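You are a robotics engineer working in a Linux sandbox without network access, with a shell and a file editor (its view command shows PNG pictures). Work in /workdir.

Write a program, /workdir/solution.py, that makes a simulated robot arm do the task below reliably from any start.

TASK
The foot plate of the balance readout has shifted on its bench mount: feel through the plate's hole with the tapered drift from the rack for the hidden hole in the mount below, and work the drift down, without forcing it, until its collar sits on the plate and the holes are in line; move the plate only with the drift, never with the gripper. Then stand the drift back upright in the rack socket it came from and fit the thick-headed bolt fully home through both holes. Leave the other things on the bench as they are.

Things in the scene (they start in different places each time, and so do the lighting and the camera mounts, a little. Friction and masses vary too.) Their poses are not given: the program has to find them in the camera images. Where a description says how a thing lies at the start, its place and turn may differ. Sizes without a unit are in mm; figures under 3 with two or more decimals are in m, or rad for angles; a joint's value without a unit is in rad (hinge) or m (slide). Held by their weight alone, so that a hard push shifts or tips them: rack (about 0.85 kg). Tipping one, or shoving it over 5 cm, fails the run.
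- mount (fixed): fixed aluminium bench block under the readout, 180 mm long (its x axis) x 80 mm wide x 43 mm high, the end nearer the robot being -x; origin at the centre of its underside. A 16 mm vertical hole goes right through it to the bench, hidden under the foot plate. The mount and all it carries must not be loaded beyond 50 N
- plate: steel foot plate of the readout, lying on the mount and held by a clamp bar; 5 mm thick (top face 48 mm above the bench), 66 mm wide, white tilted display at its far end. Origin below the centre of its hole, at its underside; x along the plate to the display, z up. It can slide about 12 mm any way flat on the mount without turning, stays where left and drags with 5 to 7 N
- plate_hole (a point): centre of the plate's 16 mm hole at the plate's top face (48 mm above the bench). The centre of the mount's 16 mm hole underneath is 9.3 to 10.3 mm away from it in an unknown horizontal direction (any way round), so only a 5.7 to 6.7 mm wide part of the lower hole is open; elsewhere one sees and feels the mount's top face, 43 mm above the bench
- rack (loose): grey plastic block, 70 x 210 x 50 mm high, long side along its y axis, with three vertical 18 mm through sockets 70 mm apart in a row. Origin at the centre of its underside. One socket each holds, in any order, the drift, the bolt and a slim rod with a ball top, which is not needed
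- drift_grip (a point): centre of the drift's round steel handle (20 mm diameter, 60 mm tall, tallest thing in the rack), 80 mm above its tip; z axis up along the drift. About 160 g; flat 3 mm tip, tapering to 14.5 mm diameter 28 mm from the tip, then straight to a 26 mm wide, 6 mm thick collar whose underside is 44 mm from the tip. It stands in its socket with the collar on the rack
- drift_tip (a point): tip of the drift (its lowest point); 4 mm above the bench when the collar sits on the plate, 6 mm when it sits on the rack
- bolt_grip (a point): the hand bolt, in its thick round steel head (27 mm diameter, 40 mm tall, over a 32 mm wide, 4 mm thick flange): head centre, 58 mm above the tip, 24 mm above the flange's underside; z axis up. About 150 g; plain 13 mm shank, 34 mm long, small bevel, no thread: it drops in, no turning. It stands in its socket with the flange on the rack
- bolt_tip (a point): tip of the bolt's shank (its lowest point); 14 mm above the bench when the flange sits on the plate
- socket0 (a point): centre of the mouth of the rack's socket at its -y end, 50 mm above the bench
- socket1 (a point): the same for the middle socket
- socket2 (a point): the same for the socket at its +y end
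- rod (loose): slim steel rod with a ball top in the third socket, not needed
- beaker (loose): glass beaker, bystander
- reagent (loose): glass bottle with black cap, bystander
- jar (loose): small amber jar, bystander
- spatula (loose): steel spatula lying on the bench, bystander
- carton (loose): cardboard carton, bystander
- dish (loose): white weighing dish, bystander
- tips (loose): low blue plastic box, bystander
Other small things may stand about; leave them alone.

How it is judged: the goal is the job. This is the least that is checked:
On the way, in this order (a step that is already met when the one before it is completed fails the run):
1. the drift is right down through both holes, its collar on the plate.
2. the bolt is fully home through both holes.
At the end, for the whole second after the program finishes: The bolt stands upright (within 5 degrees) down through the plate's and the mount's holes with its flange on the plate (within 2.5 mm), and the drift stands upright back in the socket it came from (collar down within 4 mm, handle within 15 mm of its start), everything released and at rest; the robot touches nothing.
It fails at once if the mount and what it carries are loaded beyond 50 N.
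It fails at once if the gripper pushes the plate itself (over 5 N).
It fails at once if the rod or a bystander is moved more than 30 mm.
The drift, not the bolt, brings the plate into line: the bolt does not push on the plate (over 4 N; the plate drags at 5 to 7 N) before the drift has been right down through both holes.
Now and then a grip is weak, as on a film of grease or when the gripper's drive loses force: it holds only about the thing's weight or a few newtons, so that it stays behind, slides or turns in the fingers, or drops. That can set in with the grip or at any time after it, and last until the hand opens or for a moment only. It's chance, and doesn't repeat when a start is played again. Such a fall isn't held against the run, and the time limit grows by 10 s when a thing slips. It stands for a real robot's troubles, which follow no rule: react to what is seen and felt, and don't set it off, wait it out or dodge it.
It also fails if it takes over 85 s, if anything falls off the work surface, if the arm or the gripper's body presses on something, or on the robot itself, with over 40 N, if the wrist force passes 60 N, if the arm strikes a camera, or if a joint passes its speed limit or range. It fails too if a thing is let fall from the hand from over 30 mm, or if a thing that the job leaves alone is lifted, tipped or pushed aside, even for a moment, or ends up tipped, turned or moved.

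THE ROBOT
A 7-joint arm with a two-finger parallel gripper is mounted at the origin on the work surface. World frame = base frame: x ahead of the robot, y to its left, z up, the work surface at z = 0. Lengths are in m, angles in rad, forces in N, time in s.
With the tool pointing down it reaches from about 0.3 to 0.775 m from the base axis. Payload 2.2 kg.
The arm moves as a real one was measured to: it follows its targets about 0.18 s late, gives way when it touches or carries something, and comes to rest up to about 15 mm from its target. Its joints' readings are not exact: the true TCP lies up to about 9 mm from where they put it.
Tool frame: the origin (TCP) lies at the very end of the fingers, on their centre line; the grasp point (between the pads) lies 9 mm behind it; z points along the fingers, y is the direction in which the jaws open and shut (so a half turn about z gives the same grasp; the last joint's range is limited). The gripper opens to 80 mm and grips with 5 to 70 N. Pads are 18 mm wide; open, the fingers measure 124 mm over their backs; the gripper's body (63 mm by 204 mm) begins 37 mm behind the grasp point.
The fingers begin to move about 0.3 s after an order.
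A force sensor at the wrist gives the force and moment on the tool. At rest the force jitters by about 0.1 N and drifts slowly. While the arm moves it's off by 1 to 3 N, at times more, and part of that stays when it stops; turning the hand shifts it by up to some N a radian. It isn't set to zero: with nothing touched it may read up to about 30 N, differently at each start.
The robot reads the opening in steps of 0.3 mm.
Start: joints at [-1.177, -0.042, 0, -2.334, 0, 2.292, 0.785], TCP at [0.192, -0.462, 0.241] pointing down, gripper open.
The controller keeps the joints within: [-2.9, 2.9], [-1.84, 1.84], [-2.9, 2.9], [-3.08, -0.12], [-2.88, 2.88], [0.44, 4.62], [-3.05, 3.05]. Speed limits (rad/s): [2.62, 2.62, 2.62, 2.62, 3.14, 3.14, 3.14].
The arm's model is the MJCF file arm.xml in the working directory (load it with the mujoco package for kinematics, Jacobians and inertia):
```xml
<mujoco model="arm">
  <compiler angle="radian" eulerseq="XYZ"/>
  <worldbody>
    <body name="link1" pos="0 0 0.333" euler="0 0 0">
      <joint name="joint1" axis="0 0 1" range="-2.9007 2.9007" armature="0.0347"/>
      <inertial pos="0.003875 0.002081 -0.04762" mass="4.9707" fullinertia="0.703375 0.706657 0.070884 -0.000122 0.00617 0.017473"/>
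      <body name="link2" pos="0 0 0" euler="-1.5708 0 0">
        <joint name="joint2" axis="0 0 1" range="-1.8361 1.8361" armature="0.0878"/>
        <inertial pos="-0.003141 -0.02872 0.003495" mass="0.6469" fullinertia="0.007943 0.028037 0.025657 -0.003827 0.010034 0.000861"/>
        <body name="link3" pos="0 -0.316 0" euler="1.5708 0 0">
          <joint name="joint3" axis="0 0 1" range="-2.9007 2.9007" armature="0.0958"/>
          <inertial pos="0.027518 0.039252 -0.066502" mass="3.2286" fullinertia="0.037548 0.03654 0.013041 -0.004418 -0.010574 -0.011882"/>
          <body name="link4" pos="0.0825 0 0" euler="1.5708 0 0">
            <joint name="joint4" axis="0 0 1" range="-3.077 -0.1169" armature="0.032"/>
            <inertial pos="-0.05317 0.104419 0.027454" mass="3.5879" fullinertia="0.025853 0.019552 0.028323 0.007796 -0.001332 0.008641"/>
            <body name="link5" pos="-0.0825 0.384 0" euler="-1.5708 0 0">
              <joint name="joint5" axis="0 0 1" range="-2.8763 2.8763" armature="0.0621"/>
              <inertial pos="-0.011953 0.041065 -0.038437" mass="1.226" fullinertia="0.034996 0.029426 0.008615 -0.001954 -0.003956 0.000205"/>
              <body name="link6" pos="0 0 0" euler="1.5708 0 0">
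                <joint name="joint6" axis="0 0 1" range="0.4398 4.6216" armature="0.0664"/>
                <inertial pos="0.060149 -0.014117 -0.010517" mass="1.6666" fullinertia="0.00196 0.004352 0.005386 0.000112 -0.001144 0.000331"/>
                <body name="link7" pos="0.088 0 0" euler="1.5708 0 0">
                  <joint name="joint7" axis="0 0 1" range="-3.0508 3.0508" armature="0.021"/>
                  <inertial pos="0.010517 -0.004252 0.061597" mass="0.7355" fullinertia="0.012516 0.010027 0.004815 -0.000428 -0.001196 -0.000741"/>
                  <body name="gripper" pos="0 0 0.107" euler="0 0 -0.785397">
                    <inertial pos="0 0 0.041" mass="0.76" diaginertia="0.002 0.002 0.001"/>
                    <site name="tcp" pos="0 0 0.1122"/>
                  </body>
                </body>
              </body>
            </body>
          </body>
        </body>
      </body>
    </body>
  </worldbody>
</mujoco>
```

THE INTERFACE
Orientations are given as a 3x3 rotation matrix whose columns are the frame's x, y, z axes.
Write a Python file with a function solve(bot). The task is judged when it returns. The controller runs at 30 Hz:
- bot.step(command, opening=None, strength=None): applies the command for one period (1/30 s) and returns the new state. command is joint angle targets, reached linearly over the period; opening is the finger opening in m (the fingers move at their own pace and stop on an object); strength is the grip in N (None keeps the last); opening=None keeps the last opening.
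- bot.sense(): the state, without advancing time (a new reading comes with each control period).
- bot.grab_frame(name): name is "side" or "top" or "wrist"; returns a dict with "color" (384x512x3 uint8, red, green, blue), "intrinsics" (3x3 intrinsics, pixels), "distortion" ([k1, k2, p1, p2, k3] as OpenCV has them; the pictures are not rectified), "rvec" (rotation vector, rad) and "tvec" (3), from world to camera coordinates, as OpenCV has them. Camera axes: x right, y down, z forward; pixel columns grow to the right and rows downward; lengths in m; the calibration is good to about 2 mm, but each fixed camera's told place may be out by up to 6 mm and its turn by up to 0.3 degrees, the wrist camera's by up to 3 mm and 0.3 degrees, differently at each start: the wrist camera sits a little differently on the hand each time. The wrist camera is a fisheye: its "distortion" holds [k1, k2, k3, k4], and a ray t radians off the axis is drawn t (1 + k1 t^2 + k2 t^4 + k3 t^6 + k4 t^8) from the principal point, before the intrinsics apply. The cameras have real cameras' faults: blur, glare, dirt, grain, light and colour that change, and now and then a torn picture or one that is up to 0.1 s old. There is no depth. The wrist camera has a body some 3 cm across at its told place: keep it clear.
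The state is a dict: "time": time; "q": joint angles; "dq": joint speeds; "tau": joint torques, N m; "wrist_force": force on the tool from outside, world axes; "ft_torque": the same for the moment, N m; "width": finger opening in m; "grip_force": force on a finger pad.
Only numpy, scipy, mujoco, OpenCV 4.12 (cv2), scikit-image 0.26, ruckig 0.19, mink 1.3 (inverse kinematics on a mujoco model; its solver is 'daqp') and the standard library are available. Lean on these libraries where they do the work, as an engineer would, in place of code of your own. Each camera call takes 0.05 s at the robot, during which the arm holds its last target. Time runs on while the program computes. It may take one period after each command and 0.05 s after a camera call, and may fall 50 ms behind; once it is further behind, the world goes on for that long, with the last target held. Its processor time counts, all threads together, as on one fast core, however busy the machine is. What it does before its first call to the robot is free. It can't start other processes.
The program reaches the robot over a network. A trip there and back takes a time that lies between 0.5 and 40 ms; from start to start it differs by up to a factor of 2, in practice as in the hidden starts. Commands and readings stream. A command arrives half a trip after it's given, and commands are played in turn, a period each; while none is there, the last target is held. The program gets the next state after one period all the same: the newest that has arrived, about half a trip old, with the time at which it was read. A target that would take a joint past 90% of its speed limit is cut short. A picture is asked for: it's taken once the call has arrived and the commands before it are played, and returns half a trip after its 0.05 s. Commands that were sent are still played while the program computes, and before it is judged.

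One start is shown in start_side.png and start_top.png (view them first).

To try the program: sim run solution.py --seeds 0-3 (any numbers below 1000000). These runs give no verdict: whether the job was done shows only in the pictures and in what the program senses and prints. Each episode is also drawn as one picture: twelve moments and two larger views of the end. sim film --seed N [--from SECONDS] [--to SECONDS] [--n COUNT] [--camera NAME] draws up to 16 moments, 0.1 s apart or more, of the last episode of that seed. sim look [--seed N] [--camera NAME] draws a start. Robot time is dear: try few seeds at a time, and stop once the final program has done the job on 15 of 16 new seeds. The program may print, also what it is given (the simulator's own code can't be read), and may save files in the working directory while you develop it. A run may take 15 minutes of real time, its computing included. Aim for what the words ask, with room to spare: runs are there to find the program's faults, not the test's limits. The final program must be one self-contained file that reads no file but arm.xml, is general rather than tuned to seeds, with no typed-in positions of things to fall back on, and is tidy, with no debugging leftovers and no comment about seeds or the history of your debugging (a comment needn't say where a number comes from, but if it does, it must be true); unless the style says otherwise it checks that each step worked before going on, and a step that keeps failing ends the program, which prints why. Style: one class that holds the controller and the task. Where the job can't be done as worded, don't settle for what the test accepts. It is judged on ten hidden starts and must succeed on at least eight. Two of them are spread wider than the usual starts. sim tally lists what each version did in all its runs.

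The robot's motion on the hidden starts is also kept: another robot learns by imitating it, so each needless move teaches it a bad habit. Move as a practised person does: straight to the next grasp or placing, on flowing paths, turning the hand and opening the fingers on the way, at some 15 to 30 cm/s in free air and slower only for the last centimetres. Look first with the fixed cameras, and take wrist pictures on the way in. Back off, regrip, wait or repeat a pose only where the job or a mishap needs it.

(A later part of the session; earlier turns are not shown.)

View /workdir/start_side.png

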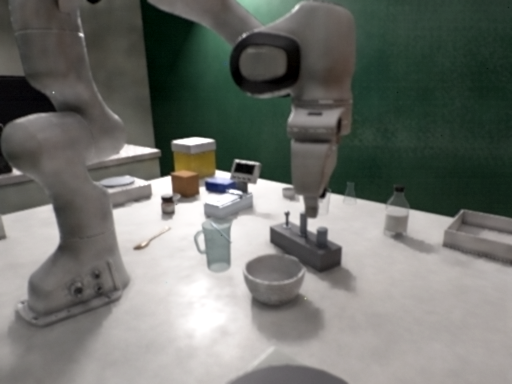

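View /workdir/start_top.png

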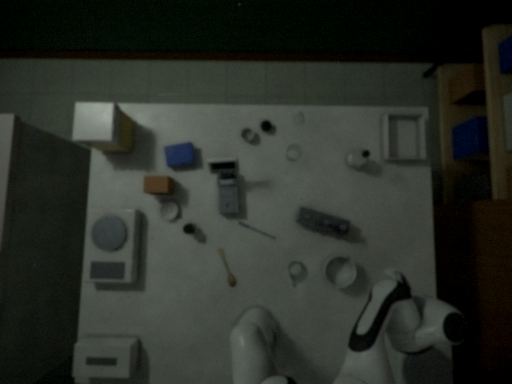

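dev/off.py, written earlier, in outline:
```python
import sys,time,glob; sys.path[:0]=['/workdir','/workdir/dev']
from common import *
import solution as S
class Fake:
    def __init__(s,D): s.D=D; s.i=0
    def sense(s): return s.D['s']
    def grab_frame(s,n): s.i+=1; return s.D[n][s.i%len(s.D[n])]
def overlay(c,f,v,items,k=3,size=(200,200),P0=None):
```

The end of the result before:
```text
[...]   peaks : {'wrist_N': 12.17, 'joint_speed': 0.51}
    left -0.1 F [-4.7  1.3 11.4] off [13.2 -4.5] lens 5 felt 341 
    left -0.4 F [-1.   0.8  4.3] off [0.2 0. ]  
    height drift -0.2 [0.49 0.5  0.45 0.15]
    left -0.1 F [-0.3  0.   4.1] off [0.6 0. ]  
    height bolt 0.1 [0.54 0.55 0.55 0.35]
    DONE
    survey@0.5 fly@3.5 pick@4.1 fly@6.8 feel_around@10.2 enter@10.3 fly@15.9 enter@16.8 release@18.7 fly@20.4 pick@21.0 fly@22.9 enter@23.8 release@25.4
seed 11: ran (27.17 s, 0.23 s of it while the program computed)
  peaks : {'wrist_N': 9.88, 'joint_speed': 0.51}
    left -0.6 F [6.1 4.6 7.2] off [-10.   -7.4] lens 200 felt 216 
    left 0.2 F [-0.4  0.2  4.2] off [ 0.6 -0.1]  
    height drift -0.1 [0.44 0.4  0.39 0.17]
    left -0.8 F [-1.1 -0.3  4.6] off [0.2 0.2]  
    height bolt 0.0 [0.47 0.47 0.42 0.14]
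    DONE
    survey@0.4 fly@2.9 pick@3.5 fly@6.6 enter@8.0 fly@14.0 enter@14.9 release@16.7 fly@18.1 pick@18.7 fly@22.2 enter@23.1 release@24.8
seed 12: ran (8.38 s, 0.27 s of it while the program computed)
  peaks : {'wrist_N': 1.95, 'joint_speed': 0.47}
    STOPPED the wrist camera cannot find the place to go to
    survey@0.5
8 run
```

```bash
cd /workdir; python dev/show.py 12 | tail -15; python dev/show.py 7 7 15 >/dev/null; cp /tmp/p.png /tmp/p7.png; python dev/show.py 10 4 14 | grep plate; cp /tmp/p.png /tmp/p0.png;  cp /tmp/w.png /tmp/w0.png; python dev/show.py 7 20 25 | grep grip;  cp pics/$(ls -t pics | grep _12.png| head -1) /tmp/f.png
```

View /tmp/f.png

View /tmp/p7.png

View /tmp/p0.png

View /tmp/w0.png

```text
2.98 rack [ 392.7778 -263.6847   50.6587 -405.0389] [ 393.8601 -259.7177   50.3657 -405.7444] [0.4346 0.7742 0.8559] 0.49 0
3.27 rack [ 394.8415 -258.674    51.0189 -404.5884] [ 394.5201 -259.6485   50.4211 -404.7939] [0.4287 0.8982 0.7867] 0.61 0
3.68 rack [ 394.7198 -259.7387   50.5968 -403.6855] [ 394.6763 -259.7212   50.4549 -404.0718] [0.401  0.712  0.7122] 0.61 0
3.98 rack [ 394.824  -259.5983   50.5649 -403.4944] [ 394.7711 -259.6575   50.4527 -403.7279] [0.3318 0.6175 0.6867] 0.63 0
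4.29 rack [ 396.087  -256.1865   50.6702 -402.5658] [ 394.6012 -259.3639   50.5047 -403.2356] [0.4818 0.8016 0.6563] 0.54 0
4.58 rack [ 394.5941 -259.6234   50.8852 -402.4836] [ 394.5753 -259.5972   50.5009 -402.9053] [0.4272 0.676  0.6536] 0.45 0
4.86 rack None [ 394.5753 -259.5972   50.5009 -402.9053] [2.0901 2.1548 0.83  ] 0.36 0
5.15 rack None [ 394.5753 -259.5972   50.5009 -402.9053] [2.893 2.94  0.969] 0.36 0
5.47 rack None [ 394.5753 -259.5972   50.5009 -402.9053] [3.517  3.5558 1.0904] 0.40 0
5.78 rack None [ 394.5753 -259.5972   50.5009 -402.9053] [4.0459 4.0797 1.1995] 0.36 0
6.07 rack None [ 394.5753 -259.5972   50.5009 -402.9053] [4.5132 4.5435 1.2996] 0.40 0
6.35 rack None [ 394.5753 -259.5972   50.5009 -402.9053] [4.9365 4.9642 1.3924] 0.39 0
6.64 rack None [ 394.5753 -259.5972   50.5009 -402.9053] [5.3263 5.352  1.4795] 0.37 0
6.92 rack None [ 394.5753 -259.5972   50.5009 -402.9053] [5.6894 5.7135 1.5617] 0.40 0
survey 0.00 0.47 True [ 192.8609 -455.8557  235.6025] [ 489.6509   81.2167   48.0247 -224.475 ] 0
5.85 plate [ 490.0676   57.9427   48.5889 -243.6525] [ 489.4295   58.9745   48.037  -242.3263] [2.4287 3.883  0.4765] 0.66 0
6.13 plate [ 489.6409   57.7377   46.1924 -243.6837] [ 489.2282   58.6047   47.8342 -242.4897] [1.6398 3.034  0.506 ] 0.61 20
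6.42 plate [ 489.701    57.8524   48.7973 -243.1056] [ 489.3644   58.4627   47.8691 -242.3636] [0.9833 1.6929 0.5184] 0.63 5
6.70 plate [ 489.481    58.3475   50.2995 -242.3257] [ 489.5321   58.3986   47.9187 -242.2873] [0.4475 0.5854 0.5286] 0.66 5
   21.93 grip [0.0225 0.     9.1516 0.    ] [0.29 0.4  0.51 0.48 0.28] True
   24.98 grip [-0.2455  0.1321 10.2864  0.1935] [0.58 0.6  0.57 0.44 0.61] True
```

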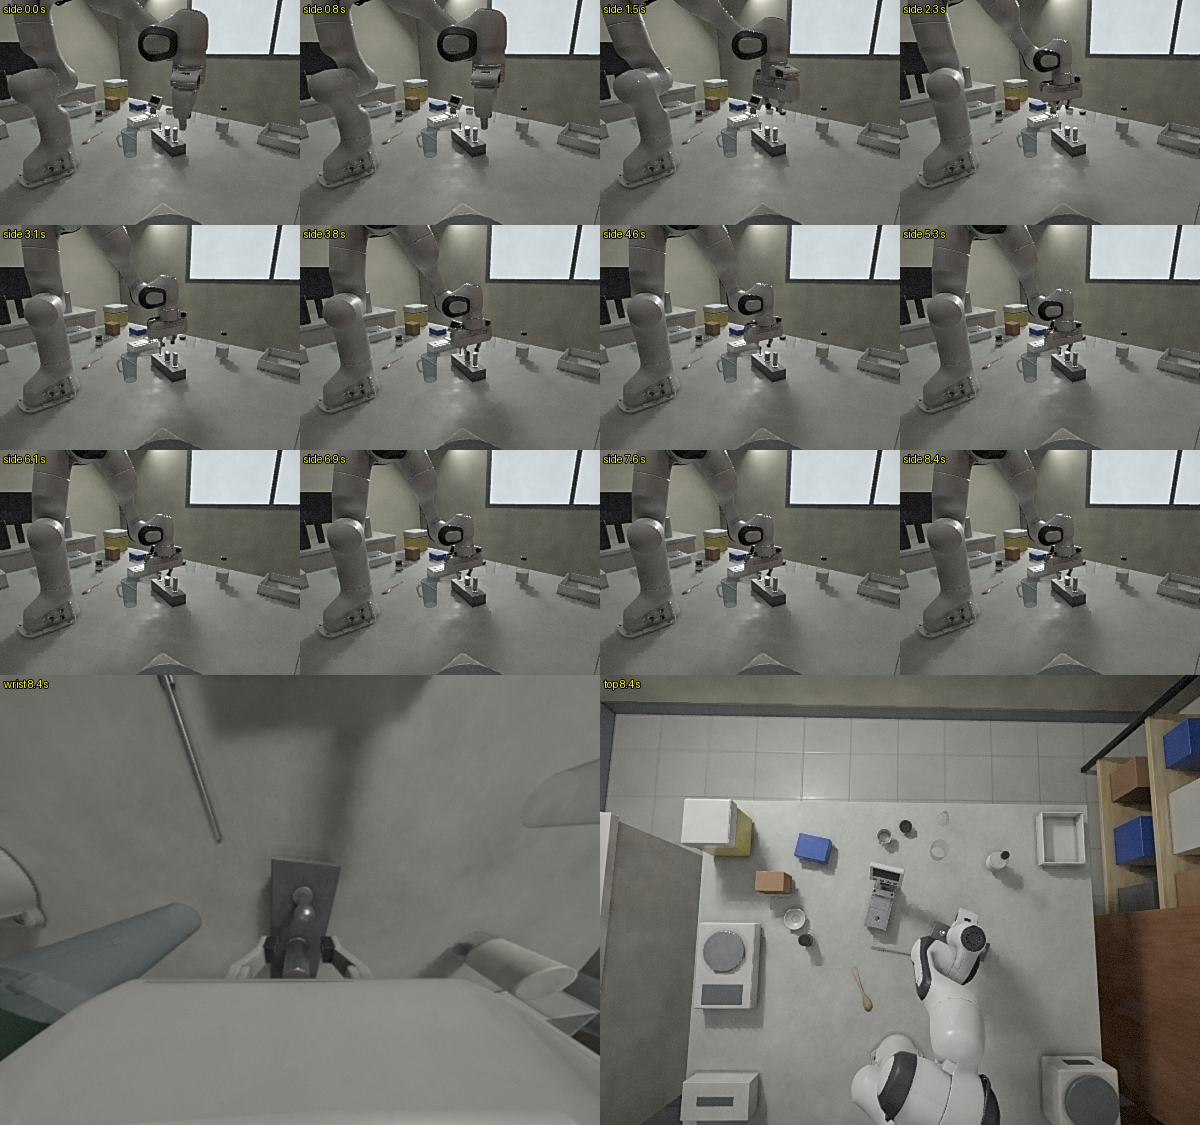

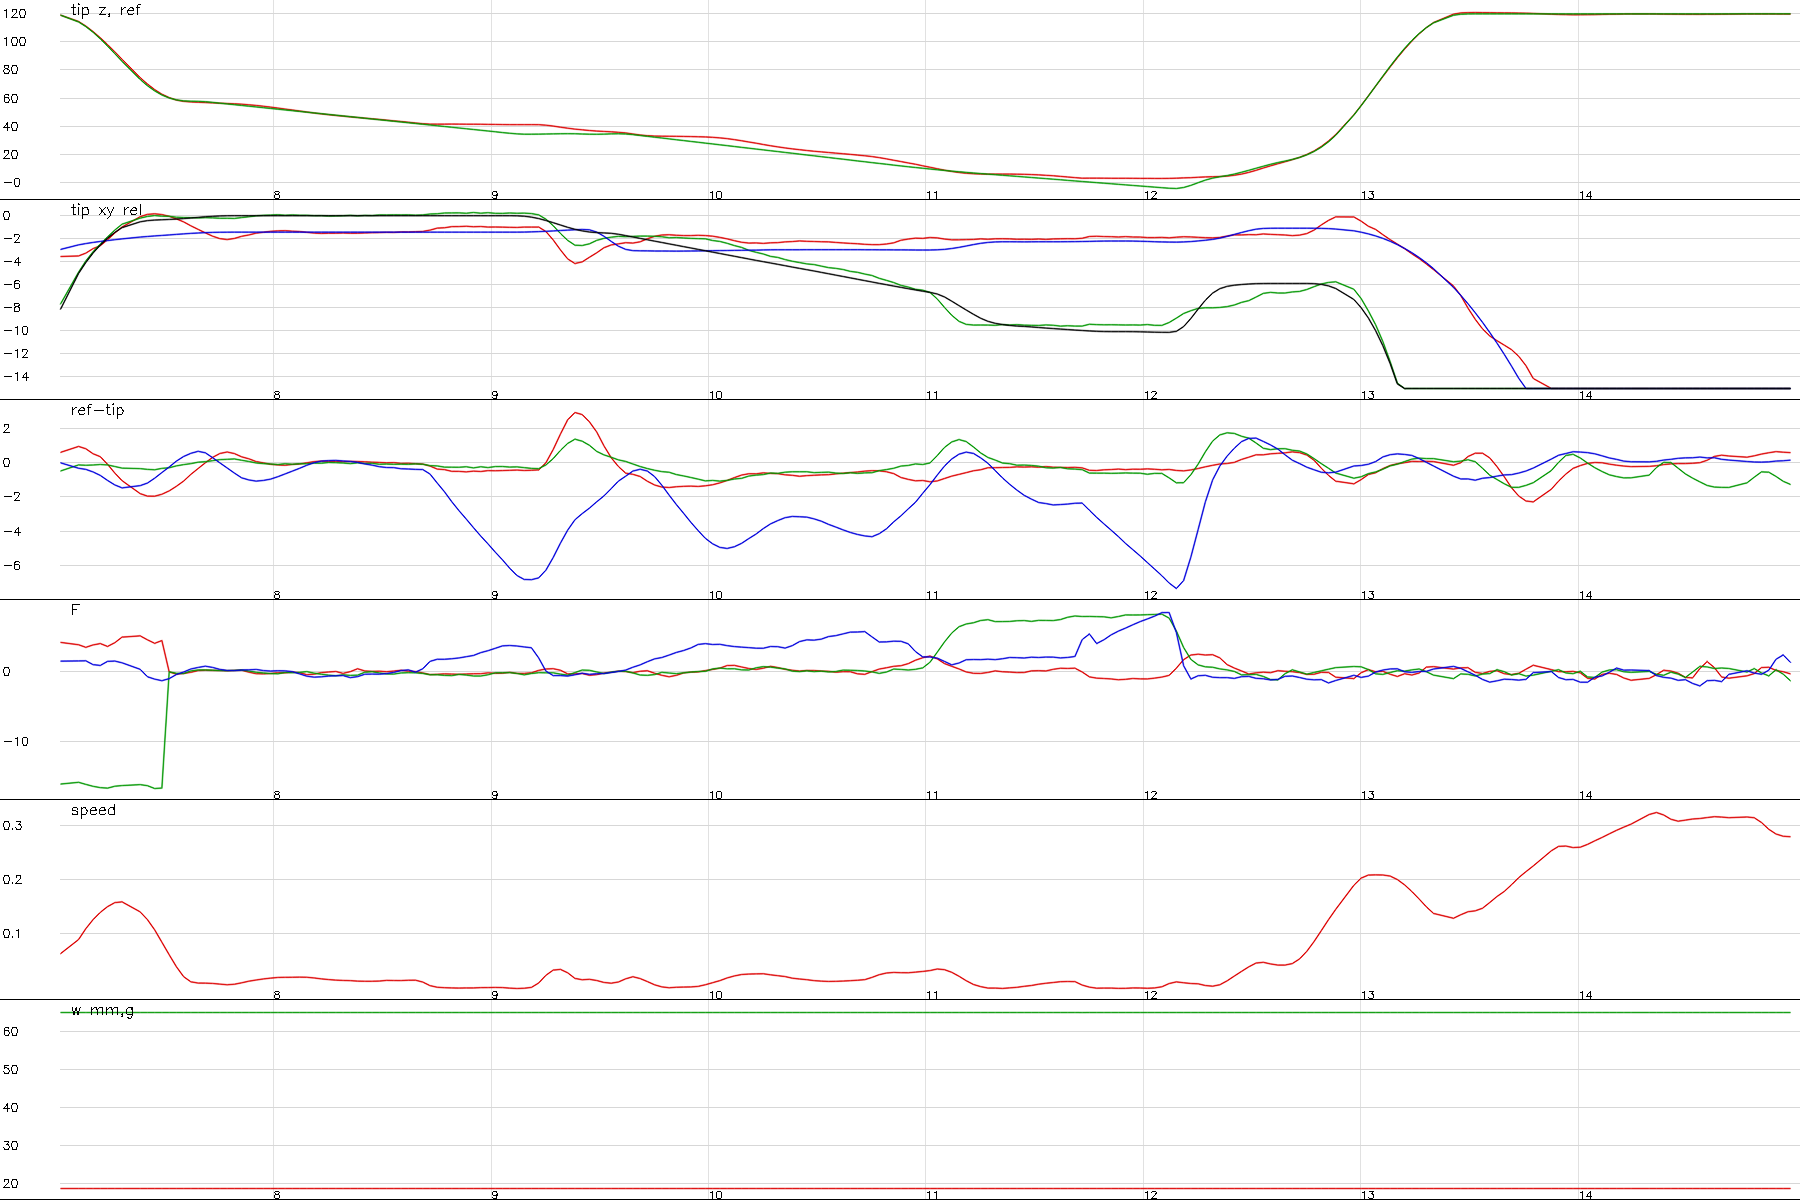

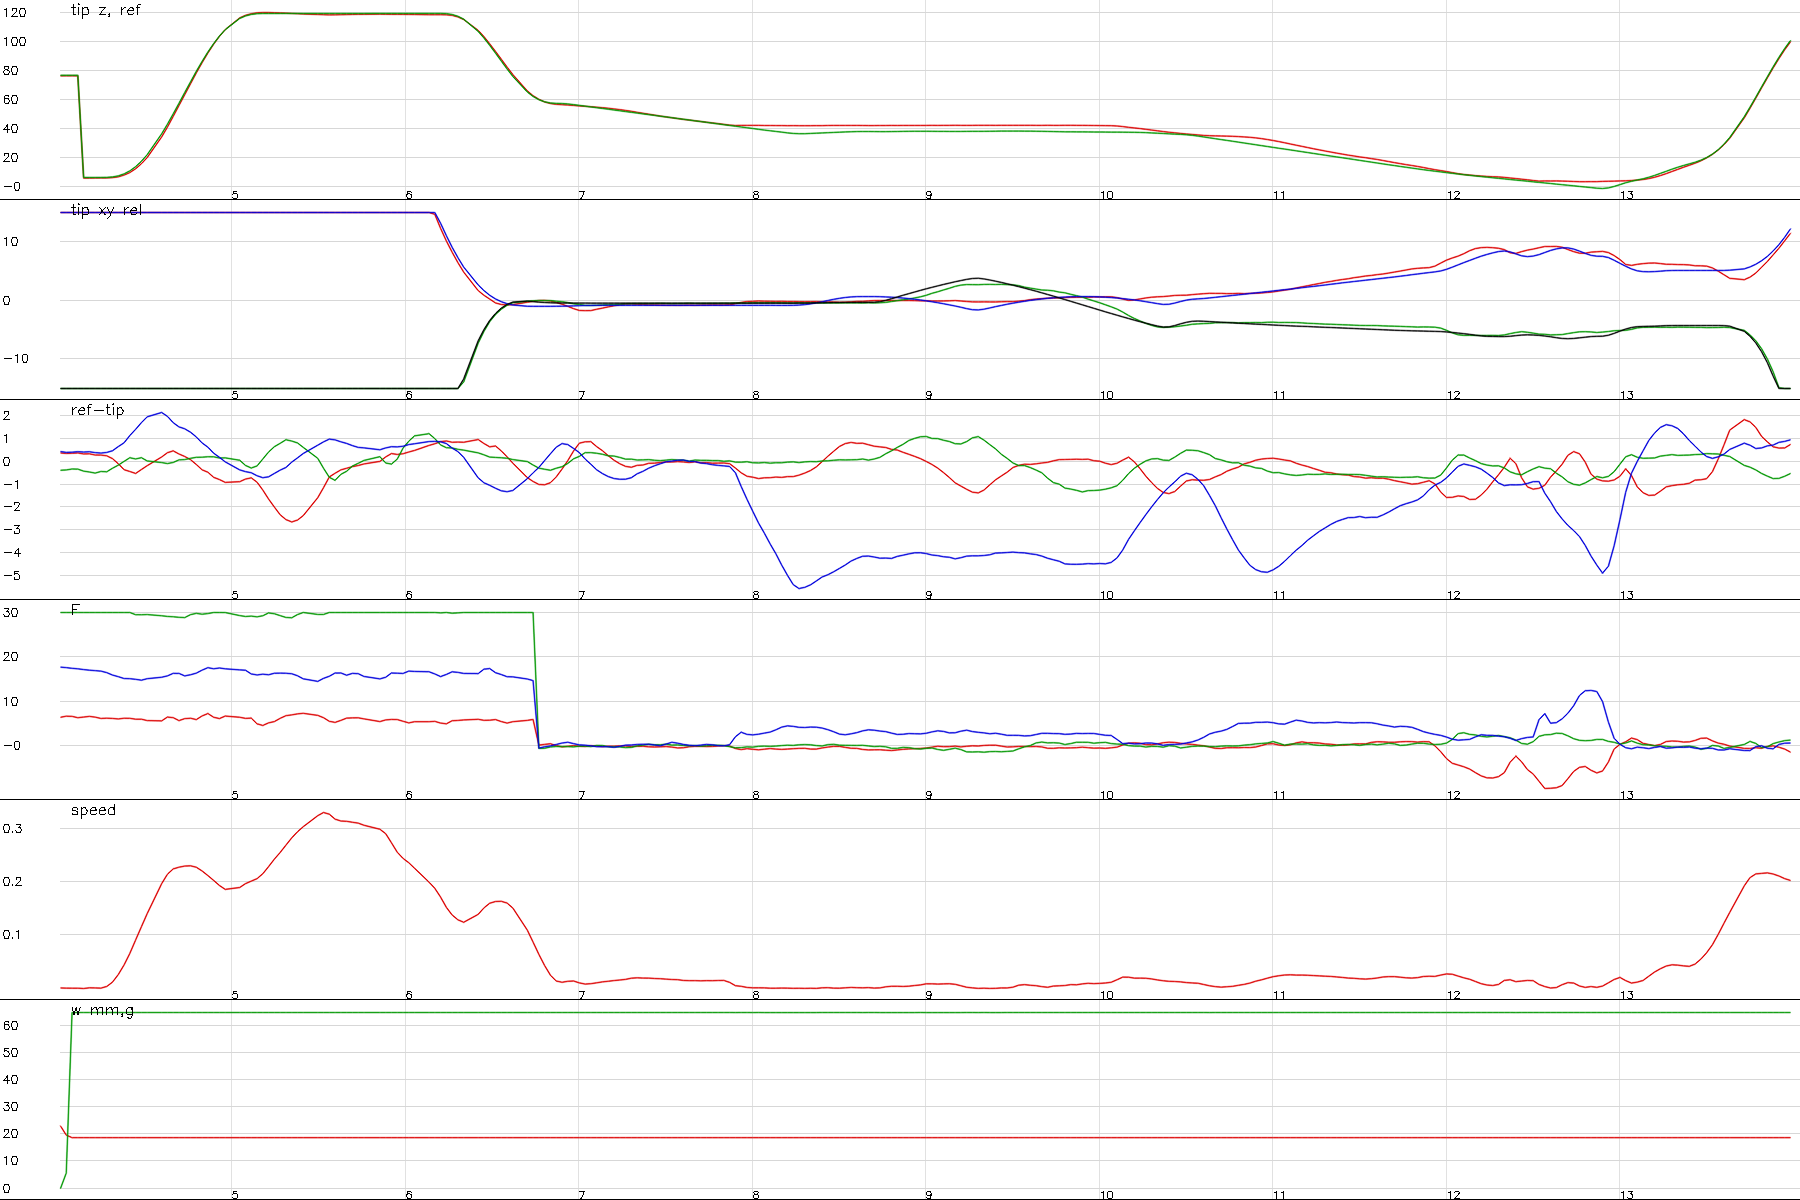

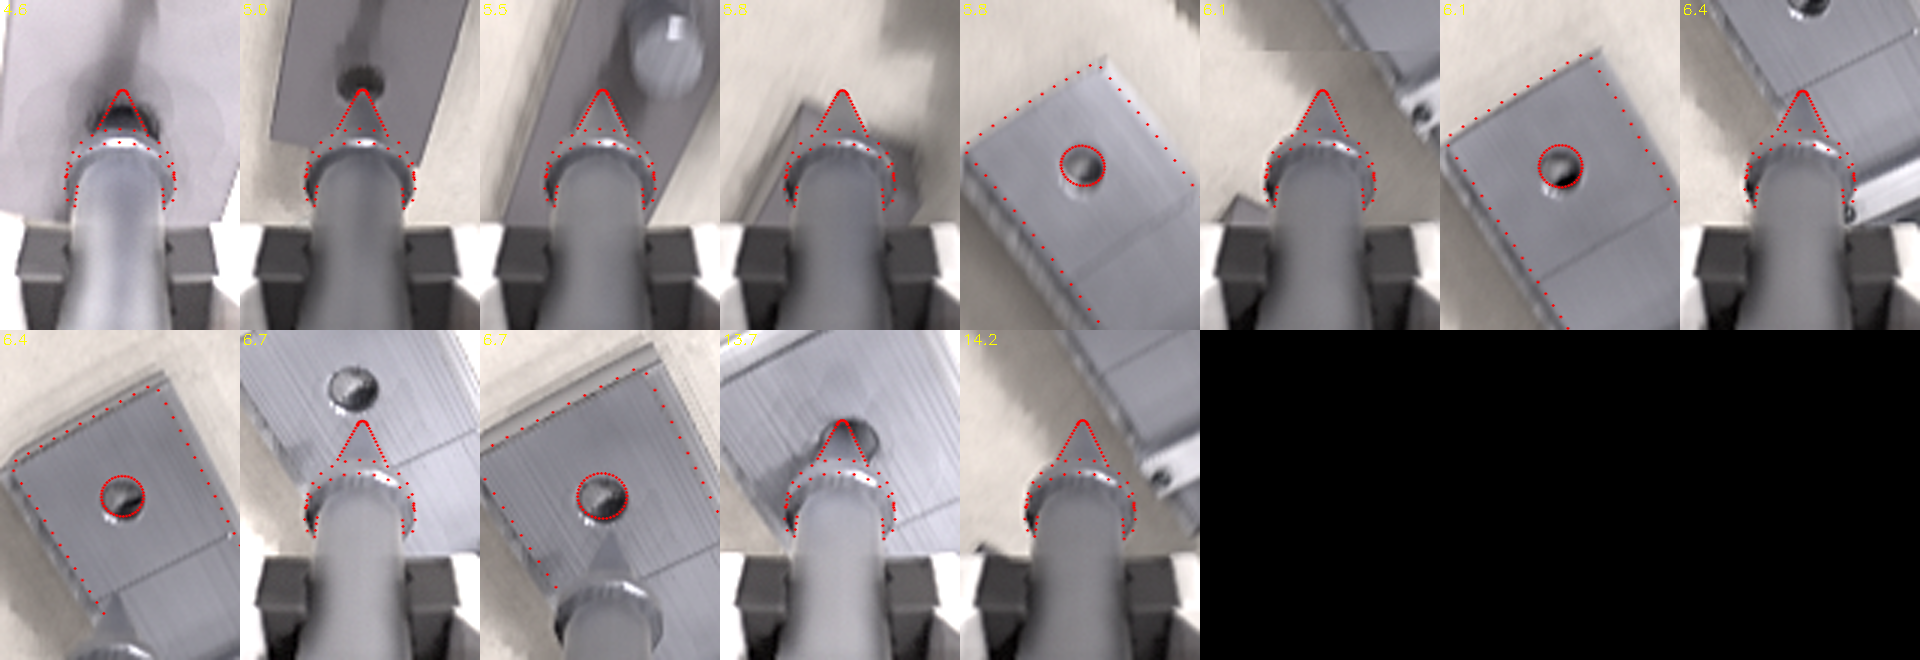

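```bash
cd /workdir; cat > dev/rackshow.py <<'E'
from off import *
D=pickle.load(open(f'/workdir/data/r{sys.argv[1]}.pkl','rb')); c=S.PlateFitter(Fake({'s':D['frames'][0][1]})); c.mount=D['mount']; ims=[]
F=[f for f in D['fits'] if f['k']=='rack'][:11]
for i,pose,held in [(3,F[3]['pose'],None)]+[(f['i'],f['seen'] if f['seen'] is not None else f['pose'],f['held']) for f in F]:
    _,st,fr=D['frames'][i]; c.bot=Fake({'s':st,'wrist':[fr]}); c.state=st; c.held=held; v=c.wrist_view(); pose,_,sc=c.fit(v,S.rack_edges,pose,S.spread(.003,.003,.001,.01)); c.likeness*=0; c.identify(v,pose); print(round(st['time'],2),round(sc,2),c.likeness.round(2).tolist())
    ims.append(overlay(c,fr,v,[(S.rack_edges,pose)],2,(240,260)))
sheet(ims,4)
E
python dev/rackshow.py 12
cat > dev/moved.py <<'E'
from off import *
for s in sys.argv[1:]:
    D=pickle.load(open(f'/workdir/data/r{s}.pkl','rb')); P=[f for f in D['fits'] if f['k']=='plate']
    a=[f for f in P if f['held'] and f['held'].tool.name=='drift']; b=[f for f in P if f['held'] and f['held'].tool.name=='bolt']
    if a and b:
        v=(b[-1]['pose']-a[-1]['pose'])*1e3; ang=np.degrees(np.arctan2(v[1],v[0]))%360
        print(s,'moved %.1f at %.0f, lens err %.0f'%(np.hypot(*v[:2]),ang,(a[-1]['lens'].argmax()*5-ang+180)%360-180),'min scores',{k:round(min(f['score'] for f in D['fits'] if f['k']==k),2) for k in('rack','plate')})
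E
python dev/moved.py 0 1 2 3 4 5 6 7 8 9 10 11
```

View /tmp/w.png

```text
0.16 0.48 [[0.25, 0.49, 0.54], [0.36, 0.53, 0.55], [0.46, 0.55, 0.56]]
1.91 0.26 [[0.18, 0.46, 0.27], [0.18, 0.4, 0.22], [0.19, 0.38, 0.23]]
2.19 0.5 [[0.32, 0.33, 0.24], [0.31, 0.24, 0.26], [0.39, 0.36, 0.24]]
2.61 0.51 [[0.0, 0.32, 0.31], [0.0, 0.32, 0.3], [0.0, 0.38, 0.3]]
2.93 0.51 [[0.0, 0.38, 0.34], [0.0, 0.24, 0.29], [0.0, 0.39, 0.35]]
3.22 0.63 [[0.31, 0.24, 0.33], [0.37, 0.23, 0.41], [0.29, 0.33, 0.27]]
3.63 0.61 [[0.0, 0.31, 0.28], [0.0, 0.27, 0.26], [0.0, 0.38, 0.24]]
3.92 0.63 [[0.34, 0.28, 0.31], [0.38, 0.25, 0.28], [0.3, 0.35, 0.25]]
4.24 0.54 [[0.0, 0.39, 0.27], [0.0, 0.4, 0.24], [0.0, 0.42, 0.24]]
4.53 0.48 [[0.0, 0.46, 0.36], [0.0, 0.59, 0.31], [0.0, 0.39, 0.31]]
4.81 0.39 [[0.0, 0.0, 0.31], [0.0, 0.0, 0.29], [0.0, 0.0, 0.25]]
5.09 0.39 [[0.0, 0.0, 0.33], [0.0, 0.0, 0.31], [0.0, 0.0, 0.25]]
0 moved 9.1 at 83, lens err 2 min scores {'rack': 0.0, 'plate': np.float64(0.57)}
1 moved 9.8 at 302, lens err 18 min scores {'rack': np.float64(0.55), 'plate': np.float64(0.62)}
2 moved 10.3 at 11, lens err -6 min scores {'rack': np.float64(0.61), 'plate': np.float64(0.66)}
3 moved 9.1 at 211, lens err -1 min scores {'rack': np.float64(0.47), 'plate': np.float64(0.65)}
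4 moved 9.4 at 15, lens err 5 min scores {'rack': np.float64(0.54), 'plate': np.float64(0.68)}
5 moved 9.9 at 185, lens err 0 min scores {'rack': np.float64(0.71), 'plate': np.float64(0.73)}
6 moved 10.0 at 169, lens err 1 min scores {'rack': np.float64(0.53), 'plate': np.float64(0.62)}
7 moved 10.1 at 266, lens err 14 min scores {'rack': np.float64(0.67), 'plate': np.float64(0.71)}
8 moved 10.2 at 146, lens err -6 min scores {'rack': np.float64(0.61), 'plate': np.float64(0.65)}
9 moved 9.4 at 95, lens err -20 min scores {'rack': 0.0, 'plate': np.float64(0.67)}
10 moved 10.4 at 345, lens err 20 min scores {'rack': np.float64(0.42), 'plate': np.float64(0.61)}
11 moved 9.8 at 215, lens err -15 min scores {'rack': np.float64(0.69), 'plate': np.float64(0.7)}
```

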